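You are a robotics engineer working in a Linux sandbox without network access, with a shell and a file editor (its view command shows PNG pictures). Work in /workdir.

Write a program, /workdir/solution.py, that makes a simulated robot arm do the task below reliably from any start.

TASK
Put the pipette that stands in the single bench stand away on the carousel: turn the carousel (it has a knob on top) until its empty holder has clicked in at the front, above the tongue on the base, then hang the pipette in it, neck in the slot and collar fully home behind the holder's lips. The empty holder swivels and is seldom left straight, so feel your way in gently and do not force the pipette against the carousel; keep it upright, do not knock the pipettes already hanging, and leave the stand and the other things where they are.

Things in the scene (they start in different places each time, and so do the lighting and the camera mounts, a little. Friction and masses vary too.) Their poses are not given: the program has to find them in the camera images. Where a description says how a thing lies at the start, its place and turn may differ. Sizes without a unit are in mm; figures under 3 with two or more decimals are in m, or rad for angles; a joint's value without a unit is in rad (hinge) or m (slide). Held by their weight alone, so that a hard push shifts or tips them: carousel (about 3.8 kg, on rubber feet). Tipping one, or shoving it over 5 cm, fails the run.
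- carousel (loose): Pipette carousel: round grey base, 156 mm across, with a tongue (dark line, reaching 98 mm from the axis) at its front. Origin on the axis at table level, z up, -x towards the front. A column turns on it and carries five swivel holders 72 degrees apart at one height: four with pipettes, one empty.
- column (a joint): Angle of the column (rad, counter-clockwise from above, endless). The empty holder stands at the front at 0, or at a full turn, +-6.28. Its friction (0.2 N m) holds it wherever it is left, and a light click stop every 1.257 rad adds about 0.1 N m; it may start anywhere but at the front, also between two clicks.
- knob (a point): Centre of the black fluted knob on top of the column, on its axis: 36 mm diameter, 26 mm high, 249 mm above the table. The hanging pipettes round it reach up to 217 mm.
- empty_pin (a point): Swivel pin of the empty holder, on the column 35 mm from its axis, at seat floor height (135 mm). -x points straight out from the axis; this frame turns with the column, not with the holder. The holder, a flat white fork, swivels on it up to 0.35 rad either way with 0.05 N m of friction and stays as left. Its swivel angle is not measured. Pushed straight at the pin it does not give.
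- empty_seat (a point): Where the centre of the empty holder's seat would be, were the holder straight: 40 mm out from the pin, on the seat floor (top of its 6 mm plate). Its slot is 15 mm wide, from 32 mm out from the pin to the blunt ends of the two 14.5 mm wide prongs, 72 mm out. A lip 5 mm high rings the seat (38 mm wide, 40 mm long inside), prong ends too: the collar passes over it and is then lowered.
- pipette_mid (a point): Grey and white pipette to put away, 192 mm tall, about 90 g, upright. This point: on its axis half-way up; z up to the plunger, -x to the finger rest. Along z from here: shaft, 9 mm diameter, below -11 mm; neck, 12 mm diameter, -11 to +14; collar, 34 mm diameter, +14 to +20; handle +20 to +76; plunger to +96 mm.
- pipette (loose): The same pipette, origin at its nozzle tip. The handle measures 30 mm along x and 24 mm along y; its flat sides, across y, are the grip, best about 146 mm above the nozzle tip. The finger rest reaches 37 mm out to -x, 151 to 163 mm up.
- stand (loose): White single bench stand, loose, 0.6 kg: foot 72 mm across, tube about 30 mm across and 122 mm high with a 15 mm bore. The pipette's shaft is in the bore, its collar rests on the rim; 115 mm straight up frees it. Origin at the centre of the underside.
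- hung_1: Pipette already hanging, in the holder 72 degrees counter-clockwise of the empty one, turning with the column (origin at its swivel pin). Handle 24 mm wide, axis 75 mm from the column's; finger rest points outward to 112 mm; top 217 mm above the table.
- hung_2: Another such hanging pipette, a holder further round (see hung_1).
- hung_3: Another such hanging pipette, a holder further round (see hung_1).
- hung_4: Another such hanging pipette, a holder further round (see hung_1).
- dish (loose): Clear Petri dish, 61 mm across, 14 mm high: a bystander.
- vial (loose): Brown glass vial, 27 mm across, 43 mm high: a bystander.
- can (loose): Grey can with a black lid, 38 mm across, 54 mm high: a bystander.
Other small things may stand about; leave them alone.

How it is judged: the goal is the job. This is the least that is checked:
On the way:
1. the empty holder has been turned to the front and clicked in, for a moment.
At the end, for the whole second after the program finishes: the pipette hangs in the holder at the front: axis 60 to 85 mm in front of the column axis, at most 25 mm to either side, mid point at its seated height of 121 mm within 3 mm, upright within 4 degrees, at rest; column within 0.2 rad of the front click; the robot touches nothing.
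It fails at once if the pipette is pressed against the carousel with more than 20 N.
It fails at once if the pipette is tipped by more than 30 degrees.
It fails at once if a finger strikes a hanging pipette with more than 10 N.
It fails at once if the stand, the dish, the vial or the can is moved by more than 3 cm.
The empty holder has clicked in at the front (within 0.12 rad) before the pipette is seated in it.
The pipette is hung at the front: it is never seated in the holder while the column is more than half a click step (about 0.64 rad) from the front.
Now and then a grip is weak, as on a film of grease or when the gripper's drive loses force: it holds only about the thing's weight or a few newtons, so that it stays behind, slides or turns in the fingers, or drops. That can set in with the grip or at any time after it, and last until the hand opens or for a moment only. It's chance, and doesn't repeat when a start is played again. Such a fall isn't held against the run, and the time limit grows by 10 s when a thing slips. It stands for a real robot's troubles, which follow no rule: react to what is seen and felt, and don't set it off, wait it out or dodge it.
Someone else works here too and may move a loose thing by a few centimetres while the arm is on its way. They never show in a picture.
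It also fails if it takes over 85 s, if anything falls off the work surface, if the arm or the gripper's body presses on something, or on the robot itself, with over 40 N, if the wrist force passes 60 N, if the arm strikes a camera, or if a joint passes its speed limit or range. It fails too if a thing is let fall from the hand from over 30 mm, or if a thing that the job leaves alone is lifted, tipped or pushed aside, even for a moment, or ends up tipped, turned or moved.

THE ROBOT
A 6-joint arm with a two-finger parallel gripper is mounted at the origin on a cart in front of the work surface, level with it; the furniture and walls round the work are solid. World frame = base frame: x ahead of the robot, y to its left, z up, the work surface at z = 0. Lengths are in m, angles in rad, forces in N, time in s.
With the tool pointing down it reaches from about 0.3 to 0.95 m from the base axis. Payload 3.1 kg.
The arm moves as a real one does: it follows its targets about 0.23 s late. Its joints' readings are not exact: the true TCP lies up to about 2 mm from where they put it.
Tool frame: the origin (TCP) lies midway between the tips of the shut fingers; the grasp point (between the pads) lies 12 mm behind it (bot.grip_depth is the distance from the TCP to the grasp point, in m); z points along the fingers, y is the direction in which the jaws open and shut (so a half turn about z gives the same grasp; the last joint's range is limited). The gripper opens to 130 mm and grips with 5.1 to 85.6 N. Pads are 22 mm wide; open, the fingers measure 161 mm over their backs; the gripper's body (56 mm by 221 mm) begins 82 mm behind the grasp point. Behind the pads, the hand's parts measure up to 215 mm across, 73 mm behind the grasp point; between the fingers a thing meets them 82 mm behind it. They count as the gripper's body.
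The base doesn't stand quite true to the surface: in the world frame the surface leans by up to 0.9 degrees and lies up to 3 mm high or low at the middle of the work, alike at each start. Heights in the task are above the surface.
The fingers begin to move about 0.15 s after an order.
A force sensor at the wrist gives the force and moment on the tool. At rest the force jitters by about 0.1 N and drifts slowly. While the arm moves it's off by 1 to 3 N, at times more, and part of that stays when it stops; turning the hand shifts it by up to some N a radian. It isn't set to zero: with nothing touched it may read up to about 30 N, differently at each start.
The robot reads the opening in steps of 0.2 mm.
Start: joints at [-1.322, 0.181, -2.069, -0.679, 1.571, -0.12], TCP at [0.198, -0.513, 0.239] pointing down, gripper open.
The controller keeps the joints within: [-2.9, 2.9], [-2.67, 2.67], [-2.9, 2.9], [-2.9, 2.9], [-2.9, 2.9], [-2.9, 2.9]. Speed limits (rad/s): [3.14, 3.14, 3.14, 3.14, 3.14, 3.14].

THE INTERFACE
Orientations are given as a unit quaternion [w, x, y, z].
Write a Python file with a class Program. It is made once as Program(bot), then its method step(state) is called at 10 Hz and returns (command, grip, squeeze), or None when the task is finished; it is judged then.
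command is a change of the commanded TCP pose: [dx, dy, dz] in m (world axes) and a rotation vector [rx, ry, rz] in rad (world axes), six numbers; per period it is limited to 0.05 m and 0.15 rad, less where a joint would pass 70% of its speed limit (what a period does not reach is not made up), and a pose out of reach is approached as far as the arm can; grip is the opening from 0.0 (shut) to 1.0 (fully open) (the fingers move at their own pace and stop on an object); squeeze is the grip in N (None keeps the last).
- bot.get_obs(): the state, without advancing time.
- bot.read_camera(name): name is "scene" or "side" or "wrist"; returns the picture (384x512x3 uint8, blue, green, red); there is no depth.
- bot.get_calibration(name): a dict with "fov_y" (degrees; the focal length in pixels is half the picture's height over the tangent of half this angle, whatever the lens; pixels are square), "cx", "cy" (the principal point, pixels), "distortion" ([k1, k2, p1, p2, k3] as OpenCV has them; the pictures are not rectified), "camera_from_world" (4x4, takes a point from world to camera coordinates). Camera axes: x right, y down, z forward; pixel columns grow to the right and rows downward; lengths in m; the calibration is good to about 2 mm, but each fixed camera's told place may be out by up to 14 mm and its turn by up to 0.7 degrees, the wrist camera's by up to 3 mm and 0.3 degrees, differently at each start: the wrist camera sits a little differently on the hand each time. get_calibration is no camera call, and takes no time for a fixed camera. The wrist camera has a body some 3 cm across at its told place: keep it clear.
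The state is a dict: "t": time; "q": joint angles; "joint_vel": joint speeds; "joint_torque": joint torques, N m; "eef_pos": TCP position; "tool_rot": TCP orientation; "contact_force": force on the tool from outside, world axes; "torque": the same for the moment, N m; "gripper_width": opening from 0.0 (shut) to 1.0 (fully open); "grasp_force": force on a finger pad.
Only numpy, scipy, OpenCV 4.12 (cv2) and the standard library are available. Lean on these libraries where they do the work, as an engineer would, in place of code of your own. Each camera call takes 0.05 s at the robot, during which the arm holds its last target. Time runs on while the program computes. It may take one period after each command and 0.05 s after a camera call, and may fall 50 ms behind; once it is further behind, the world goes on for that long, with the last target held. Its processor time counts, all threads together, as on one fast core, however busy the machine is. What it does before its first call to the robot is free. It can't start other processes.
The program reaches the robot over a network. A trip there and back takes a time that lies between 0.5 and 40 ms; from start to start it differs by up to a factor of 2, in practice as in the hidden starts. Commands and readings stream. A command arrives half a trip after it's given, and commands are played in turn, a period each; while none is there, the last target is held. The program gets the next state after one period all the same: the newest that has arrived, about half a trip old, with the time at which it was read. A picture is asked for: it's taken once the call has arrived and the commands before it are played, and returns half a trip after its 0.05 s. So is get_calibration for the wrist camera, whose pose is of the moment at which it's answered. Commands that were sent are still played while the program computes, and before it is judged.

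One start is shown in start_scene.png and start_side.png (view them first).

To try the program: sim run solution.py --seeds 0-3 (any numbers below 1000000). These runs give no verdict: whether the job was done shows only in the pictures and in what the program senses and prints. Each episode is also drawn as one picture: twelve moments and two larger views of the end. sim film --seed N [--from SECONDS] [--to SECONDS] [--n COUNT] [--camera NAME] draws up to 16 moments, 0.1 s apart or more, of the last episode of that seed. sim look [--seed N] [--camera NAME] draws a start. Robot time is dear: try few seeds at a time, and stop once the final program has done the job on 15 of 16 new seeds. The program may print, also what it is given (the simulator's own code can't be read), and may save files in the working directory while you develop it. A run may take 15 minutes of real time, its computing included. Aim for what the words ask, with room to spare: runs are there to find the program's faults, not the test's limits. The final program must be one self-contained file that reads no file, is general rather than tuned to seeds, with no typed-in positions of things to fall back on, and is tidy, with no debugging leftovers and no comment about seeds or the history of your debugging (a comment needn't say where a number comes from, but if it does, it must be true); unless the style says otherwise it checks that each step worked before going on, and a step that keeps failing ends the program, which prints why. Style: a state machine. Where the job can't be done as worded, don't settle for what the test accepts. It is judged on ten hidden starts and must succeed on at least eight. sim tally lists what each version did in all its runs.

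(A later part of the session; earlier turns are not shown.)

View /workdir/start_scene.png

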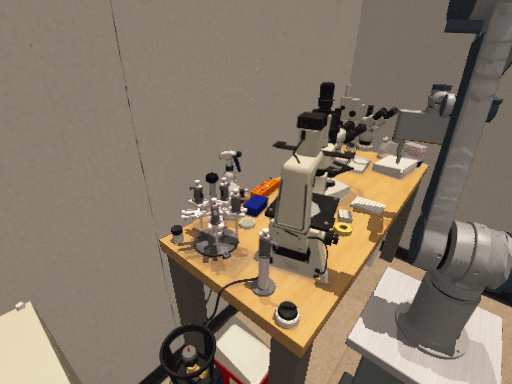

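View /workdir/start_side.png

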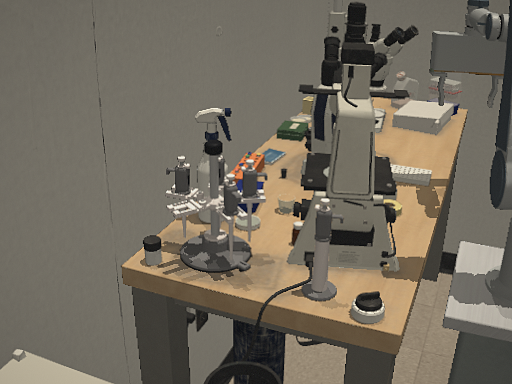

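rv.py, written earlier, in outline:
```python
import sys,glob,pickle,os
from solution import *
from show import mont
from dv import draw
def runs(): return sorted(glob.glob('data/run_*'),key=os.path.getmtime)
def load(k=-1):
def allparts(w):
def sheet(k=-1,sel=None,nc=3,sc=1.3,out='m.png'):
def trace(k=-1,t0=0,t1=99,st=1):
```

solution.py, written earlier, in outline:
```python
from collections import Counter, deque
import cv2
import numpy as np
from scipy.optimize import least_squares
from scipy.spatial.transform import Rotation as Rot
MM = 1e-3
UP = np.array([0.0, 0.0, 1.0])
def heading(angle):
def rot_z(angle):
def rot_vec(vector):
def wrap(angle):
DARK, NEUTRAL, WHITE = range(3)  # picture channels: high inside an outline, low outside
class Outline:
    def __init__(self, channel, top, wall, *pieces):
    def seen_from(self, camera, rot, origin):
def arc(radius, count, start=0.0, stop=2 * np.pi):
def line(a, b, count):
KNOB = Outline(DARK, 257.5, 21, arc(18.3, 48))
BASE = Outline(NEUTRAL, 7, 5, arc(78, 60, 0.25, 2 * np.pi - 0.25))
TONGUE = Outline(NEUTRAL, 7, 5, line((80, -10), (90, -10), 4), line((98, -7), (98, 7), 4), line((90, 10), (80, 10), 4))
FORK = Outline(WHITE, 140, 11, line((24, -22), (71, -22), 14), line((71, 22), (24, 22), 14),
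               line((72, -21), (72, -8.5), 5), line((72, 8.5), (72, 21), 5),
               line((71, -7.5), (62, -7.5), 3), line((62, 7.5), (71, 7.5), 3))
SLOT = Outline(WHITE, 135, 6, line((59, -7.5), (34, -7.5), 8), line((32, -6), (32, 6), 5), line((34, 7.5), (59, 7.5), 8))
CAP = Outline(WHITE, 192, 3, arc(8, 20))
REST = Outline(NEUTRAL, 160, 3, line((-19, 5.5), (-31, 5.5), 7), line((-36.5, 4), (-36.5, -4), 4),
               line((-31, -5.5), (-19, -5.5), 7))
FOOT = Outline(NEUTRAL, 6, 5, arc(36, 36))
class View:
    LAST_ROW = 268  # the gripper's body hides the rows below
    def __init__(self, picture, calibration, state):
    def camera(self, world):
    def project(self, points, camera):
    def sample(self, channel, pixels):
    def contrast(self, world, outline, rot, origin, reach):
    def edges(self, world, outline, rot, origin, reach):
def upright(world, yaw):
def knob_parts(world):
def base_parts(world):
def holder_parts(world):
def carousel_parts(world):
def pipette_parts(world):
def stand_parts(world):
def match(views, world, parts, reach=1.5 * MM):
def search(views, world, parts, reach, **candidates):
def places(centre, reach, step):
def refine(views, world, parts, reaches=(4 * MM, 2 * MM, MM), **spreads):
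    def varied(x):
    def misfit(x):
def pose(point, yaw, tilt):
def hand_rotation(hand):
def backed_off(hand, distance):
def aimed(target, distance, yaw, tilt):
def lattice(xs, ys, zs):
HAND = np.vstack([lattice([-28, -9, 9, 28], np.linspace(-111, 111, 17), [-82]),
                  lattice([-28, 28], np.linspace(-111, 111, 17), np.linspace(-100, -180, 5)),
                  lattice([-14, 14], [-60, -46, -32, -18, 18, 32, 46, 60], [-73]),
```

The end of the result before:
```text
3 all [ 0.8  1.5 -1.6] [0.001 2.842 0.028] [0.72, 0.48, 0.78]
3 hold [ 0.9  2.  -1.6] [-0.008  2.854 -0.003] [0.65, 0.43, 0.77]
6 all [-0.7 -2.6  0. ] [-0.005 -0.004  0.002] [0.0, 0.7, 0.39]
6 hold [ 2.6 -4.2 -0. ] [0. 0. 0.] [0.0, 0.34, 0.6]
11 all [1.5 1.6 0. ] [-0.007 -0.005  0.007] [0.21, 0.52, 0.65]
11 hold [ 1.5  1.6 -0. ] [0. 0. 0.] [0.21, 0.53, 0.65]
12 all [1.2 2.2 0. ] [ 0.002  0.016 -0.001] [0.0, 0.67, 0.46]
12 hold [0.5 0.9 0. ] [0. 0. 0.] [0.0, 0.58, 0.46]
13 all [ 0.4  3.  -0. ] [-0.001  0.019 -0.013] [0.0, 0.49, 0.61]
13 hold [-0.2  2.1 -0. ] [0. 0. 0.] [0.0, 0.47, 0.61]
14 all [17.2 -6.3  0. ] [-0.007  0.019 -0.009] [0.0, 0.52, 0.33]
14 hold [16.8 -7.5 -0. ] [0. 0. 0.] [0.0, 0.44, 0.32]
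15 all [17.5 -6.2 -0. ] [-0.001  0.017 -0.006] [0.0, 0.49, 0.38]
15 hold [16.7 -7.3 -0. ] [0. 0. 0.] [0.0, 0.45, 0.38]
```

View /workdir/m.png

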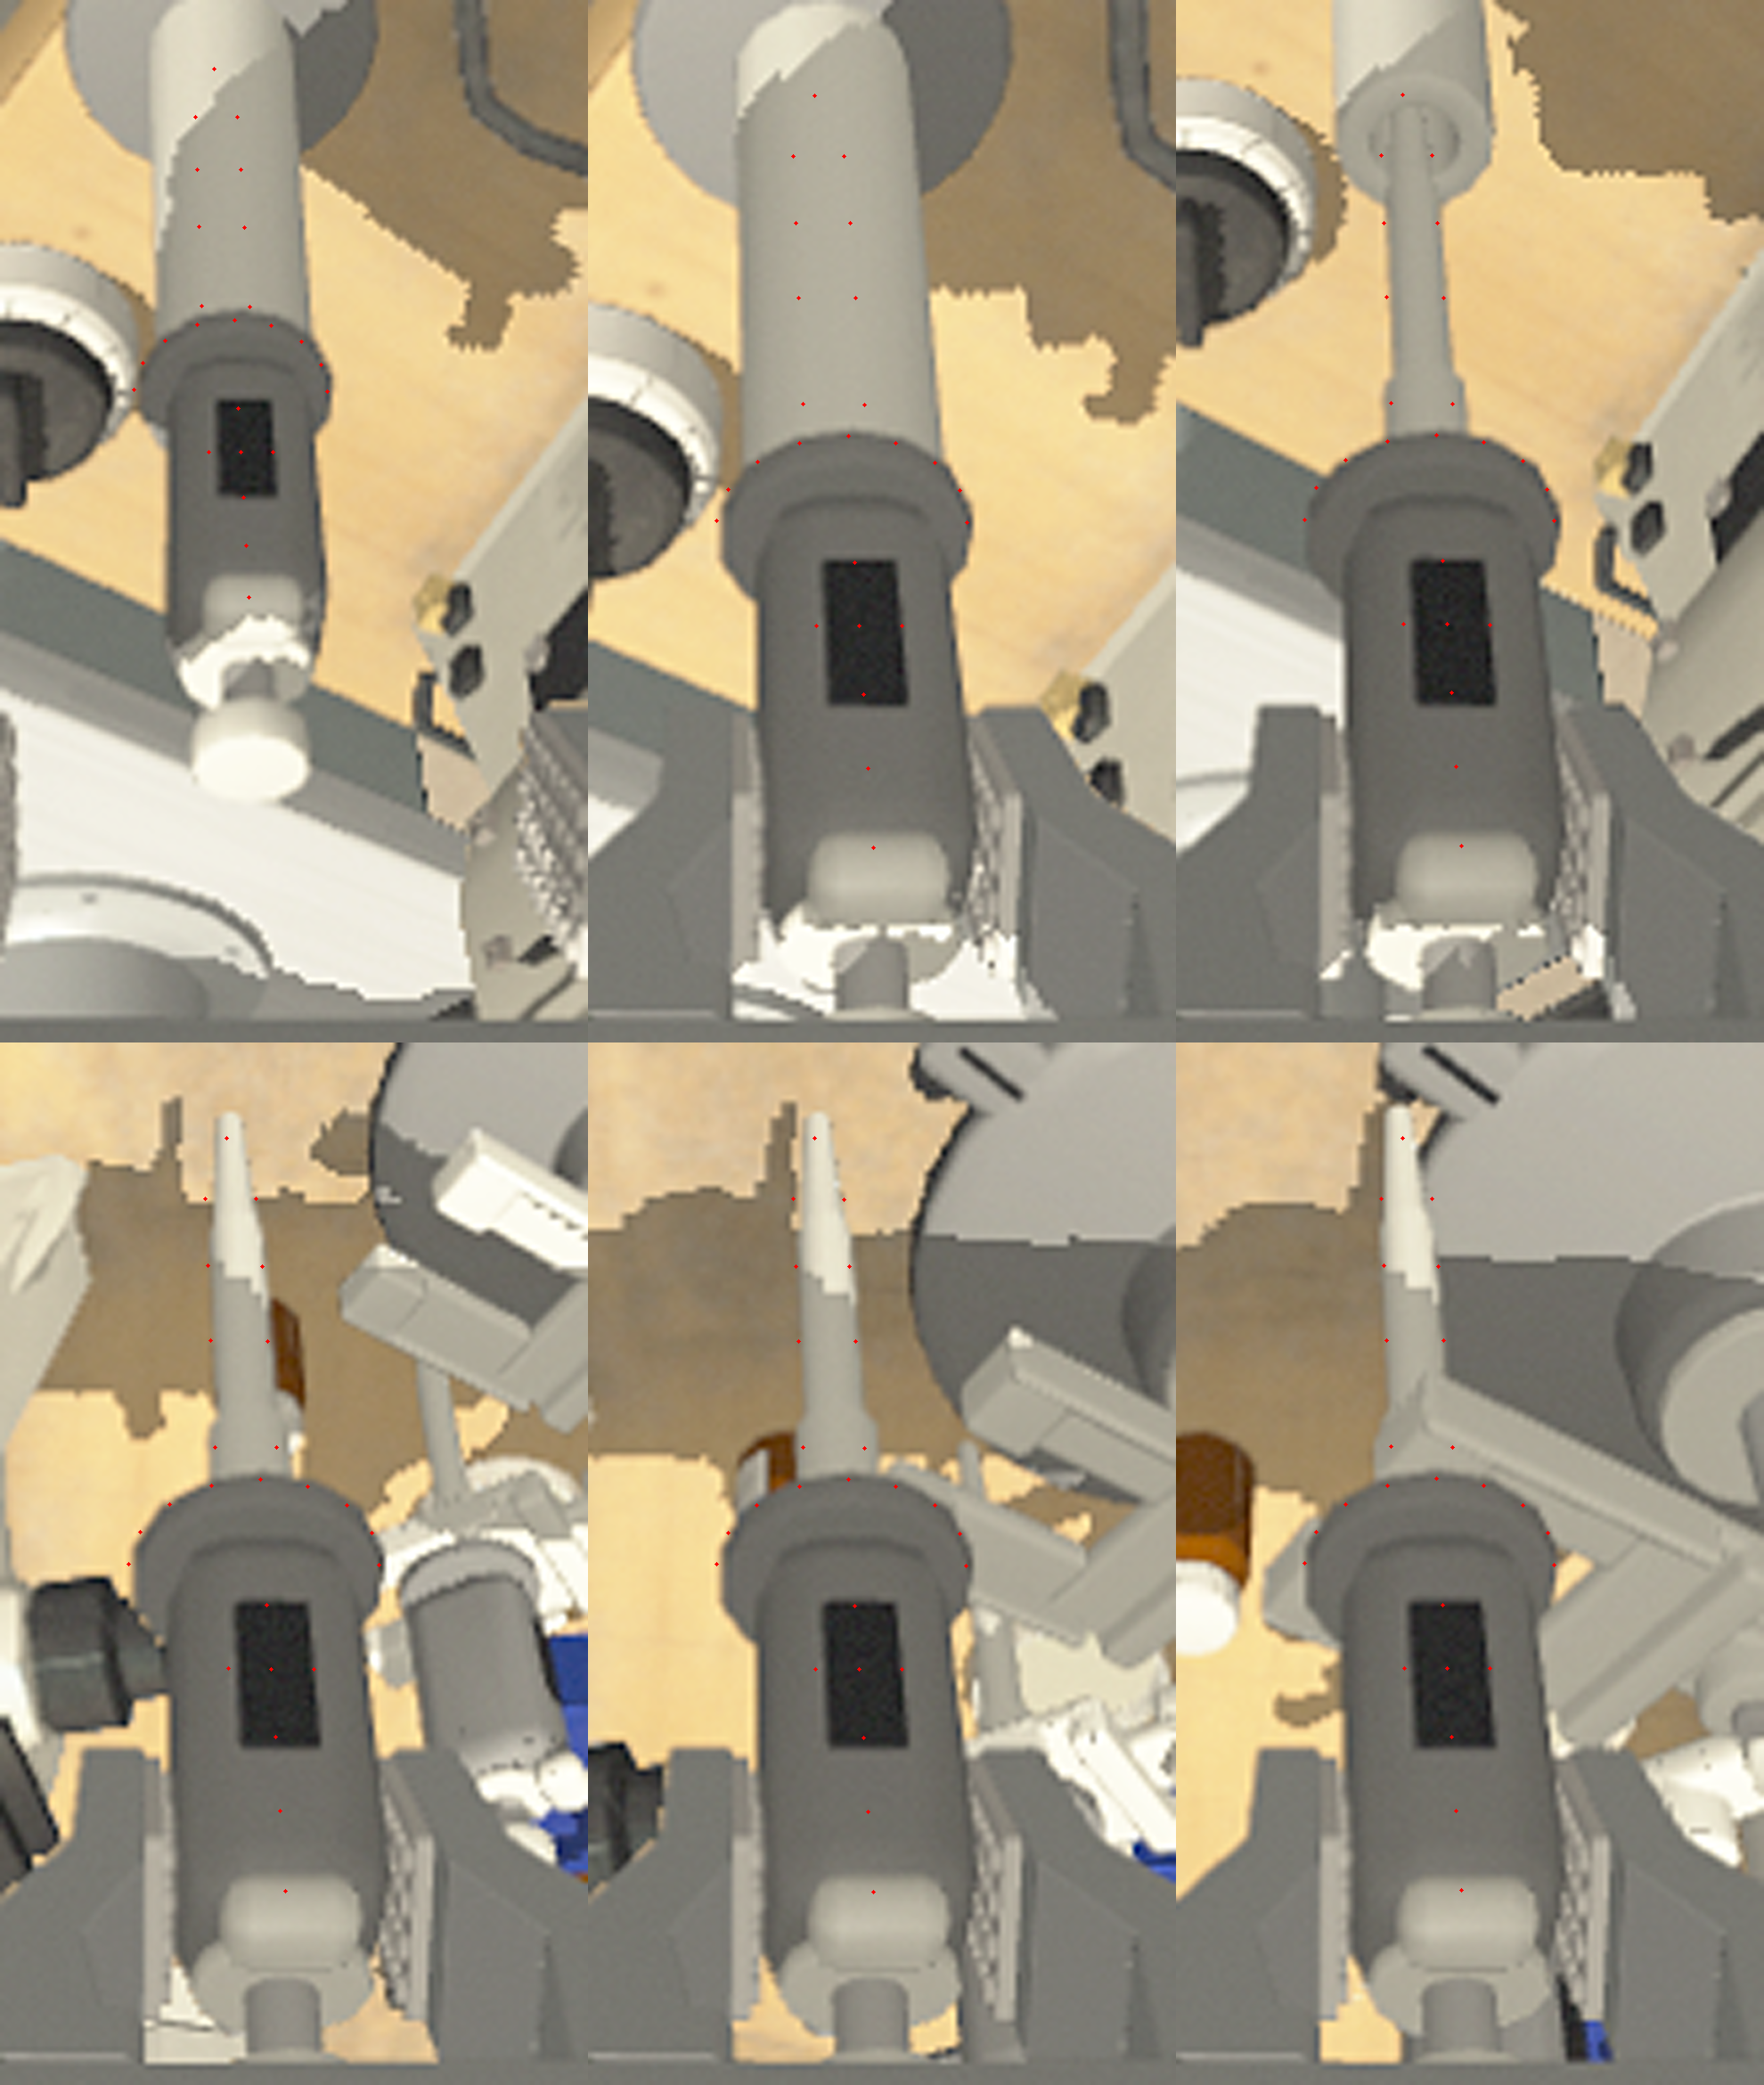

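```bash
cd /workdir; cat > t5.py <<'E'
from rv import *
import solution as S
log,sh,V=load()
w=dict(sh[10]['world']);w['intr']=np.zeros(4);w['dz']=np.zeros(3)
oc=View.camera
def cam(s,world):
    if not hasattr(s,'f0'): s.f0,s.c0,s.d0=s.focal,s.centre,s.distortion
    i=world['intr'];s.focal=s.f0*(1+i[0]);s.centre=s.c0+i[1:3]*300;s.distortion=s.d0+[i[3]*3,0,0,0,0];return oc(s,world)
View.camera=cam
z=lambda ps,d:[(o,r,t+UP*d) for o,r,t in ps]
P=lambda w:z(knob_parts(w),w['dz'][0])+z(base_parts(w),w['dz'][1])+holder_parts(w)+stand_parts(w)
use=[0,1,2,3,4,5,6,7,8,9,10,11,12,13]
for extra in ({},dict(intr=.005),dict(intr=.005,dz=.003)):
    w2=dict(w)
    refine([V[i] for i in use],w2,P,(.003,.002,.001,.001),carousel=.005,front=.1,column=.1,swivel=.1,eye_turn=.005,eye_shift=.003,lean=.01,stand=.005,**extra)
    print(' '.join('%s %s'%(k,np.round(v,4)) for k,v in w2.items()))
    for i in use:
        w3=dict(w2);refine([V[i]],w3,P,(.002,.001),eye_shift=[.003,.003,.001]);print(' ',i,((w3['eye_shift']-w2['eye_shift'])*1000).round(1),end='')
    print()
E
python3 t5.py
```

```text
eye_turn [ 0.0016 -0.0017 -0.0147] eye_shift [-0.0004 -0.003  -0.002 ] lean [ 0.009 -0.003] front 2.5361 column 2.5329 swivel 0.1346 pipette_yaw 0.5983 carousel [0.6509 0.1222 0.0038] stand [0.3919 0.2176 0.0003] pipette [0.3939 0.2187 0.0192] intr [0. 0. 0. 0.] dz [0. 0. 0.]
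  0 [-0.4  0.1 -0.9]  1 [ 0.8  0.  -0.9]  2 [-0.2  0.2 -1.2]  3 [ 0.5  0.6 -0.6]  4 [ 0.5  0.1 -0.5]  5 [-0.3 -0.1 -0.8]  6 [-0.9  0.3 -1.1]  7 [-1.6 -0.4 -2.3]  8 [-0.9 -0.2  0.3]  9 [-0.4 -0.  -0.6]  10 [-0.9  1.2  0.3]  11 [-0.5 -0.5  0.7]  12 [ 0.  -0.6  0.8]  13 [ 0.4 -0.4  1.3]
eye_turn [ 0.0027  0.0015 -0.0149] eye_shift [-0.0006 -0.0024 -0.0046] lean [ 0.0099 -0.0031] front 2.5357 column 2.5379 swivel 0.1262 pipette_yaw 0.5983 carousel [0.6508 0.1225 0.0037] stand [ 0.3918  0.2174 -0.0015] pipette [0.3939 0.2187 0.0192] intr [0.0053 0.0028 0.0007 0.0015] dz [0. 0. 0.]
  0 [-0.4 -0.  -0.6]  1 [ 0.7 -0.1 -1. ]  2 [-0.1  0.2 -0.8]  3 [ 0.3  0.2 -0.2]  4 [ 0.4  0.1 -0.1]  5 [-0.2 -0.2 -0.6]  6 [-0.9  0.4 -1.4]  7 [-1.6 -0.4 -2.2]  8 [-0.7  0.4 -0.9]  9 [-0.3 -0.  -0.5]  10 [-0.5  1.1 -0.2]  11 [-0.4 -0.7  1.4]  12 [-0.2 -0.6  0.8]  13 [ 0.4 -0.3  1.2]
eye_turn [ 0.0066 -0.0004 -0.0158] eye_shift [-0.0008 -0.0023 -0.0021] lean [ 0.0096 -0.0042] front 2.5379 column 2.5335 swivel 0.1252 pipette_yaw 0.5983 carousel [0.6508 0.1222 0.0057] stand [ 0.3915  0.2175 -0.0011] pipette [0.3939 0.2187 0.0192] intr [ 0.0014  0.0005 -0.003   0.0009] dz [-0.0027 -0.0028  0.    ]
  0 [-0.4 -0.  -0.5]  1 [ 0.7 -0.1 -0.7]  2 [ 0.1  0.2 -1.1]  3 [ 0.4  0.1 -0.2]  4 [ 0.3 -0.  -0.4]  5 [-0.5 -0.2 -0.6]  6 [-1.   0.5 -1.3]  7 [-1.8 -0.3 -2.5]  8 [-0.6  0.3 -0.6]  9 [-0.2 -0.2 -0.7]  10 [-0.5  1.8 -0.5]  11 [-0.1 -0.5  1.2]  12 [ 0.1 -0.1  0.4]  13 [0.5 0.1 0.5]
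```

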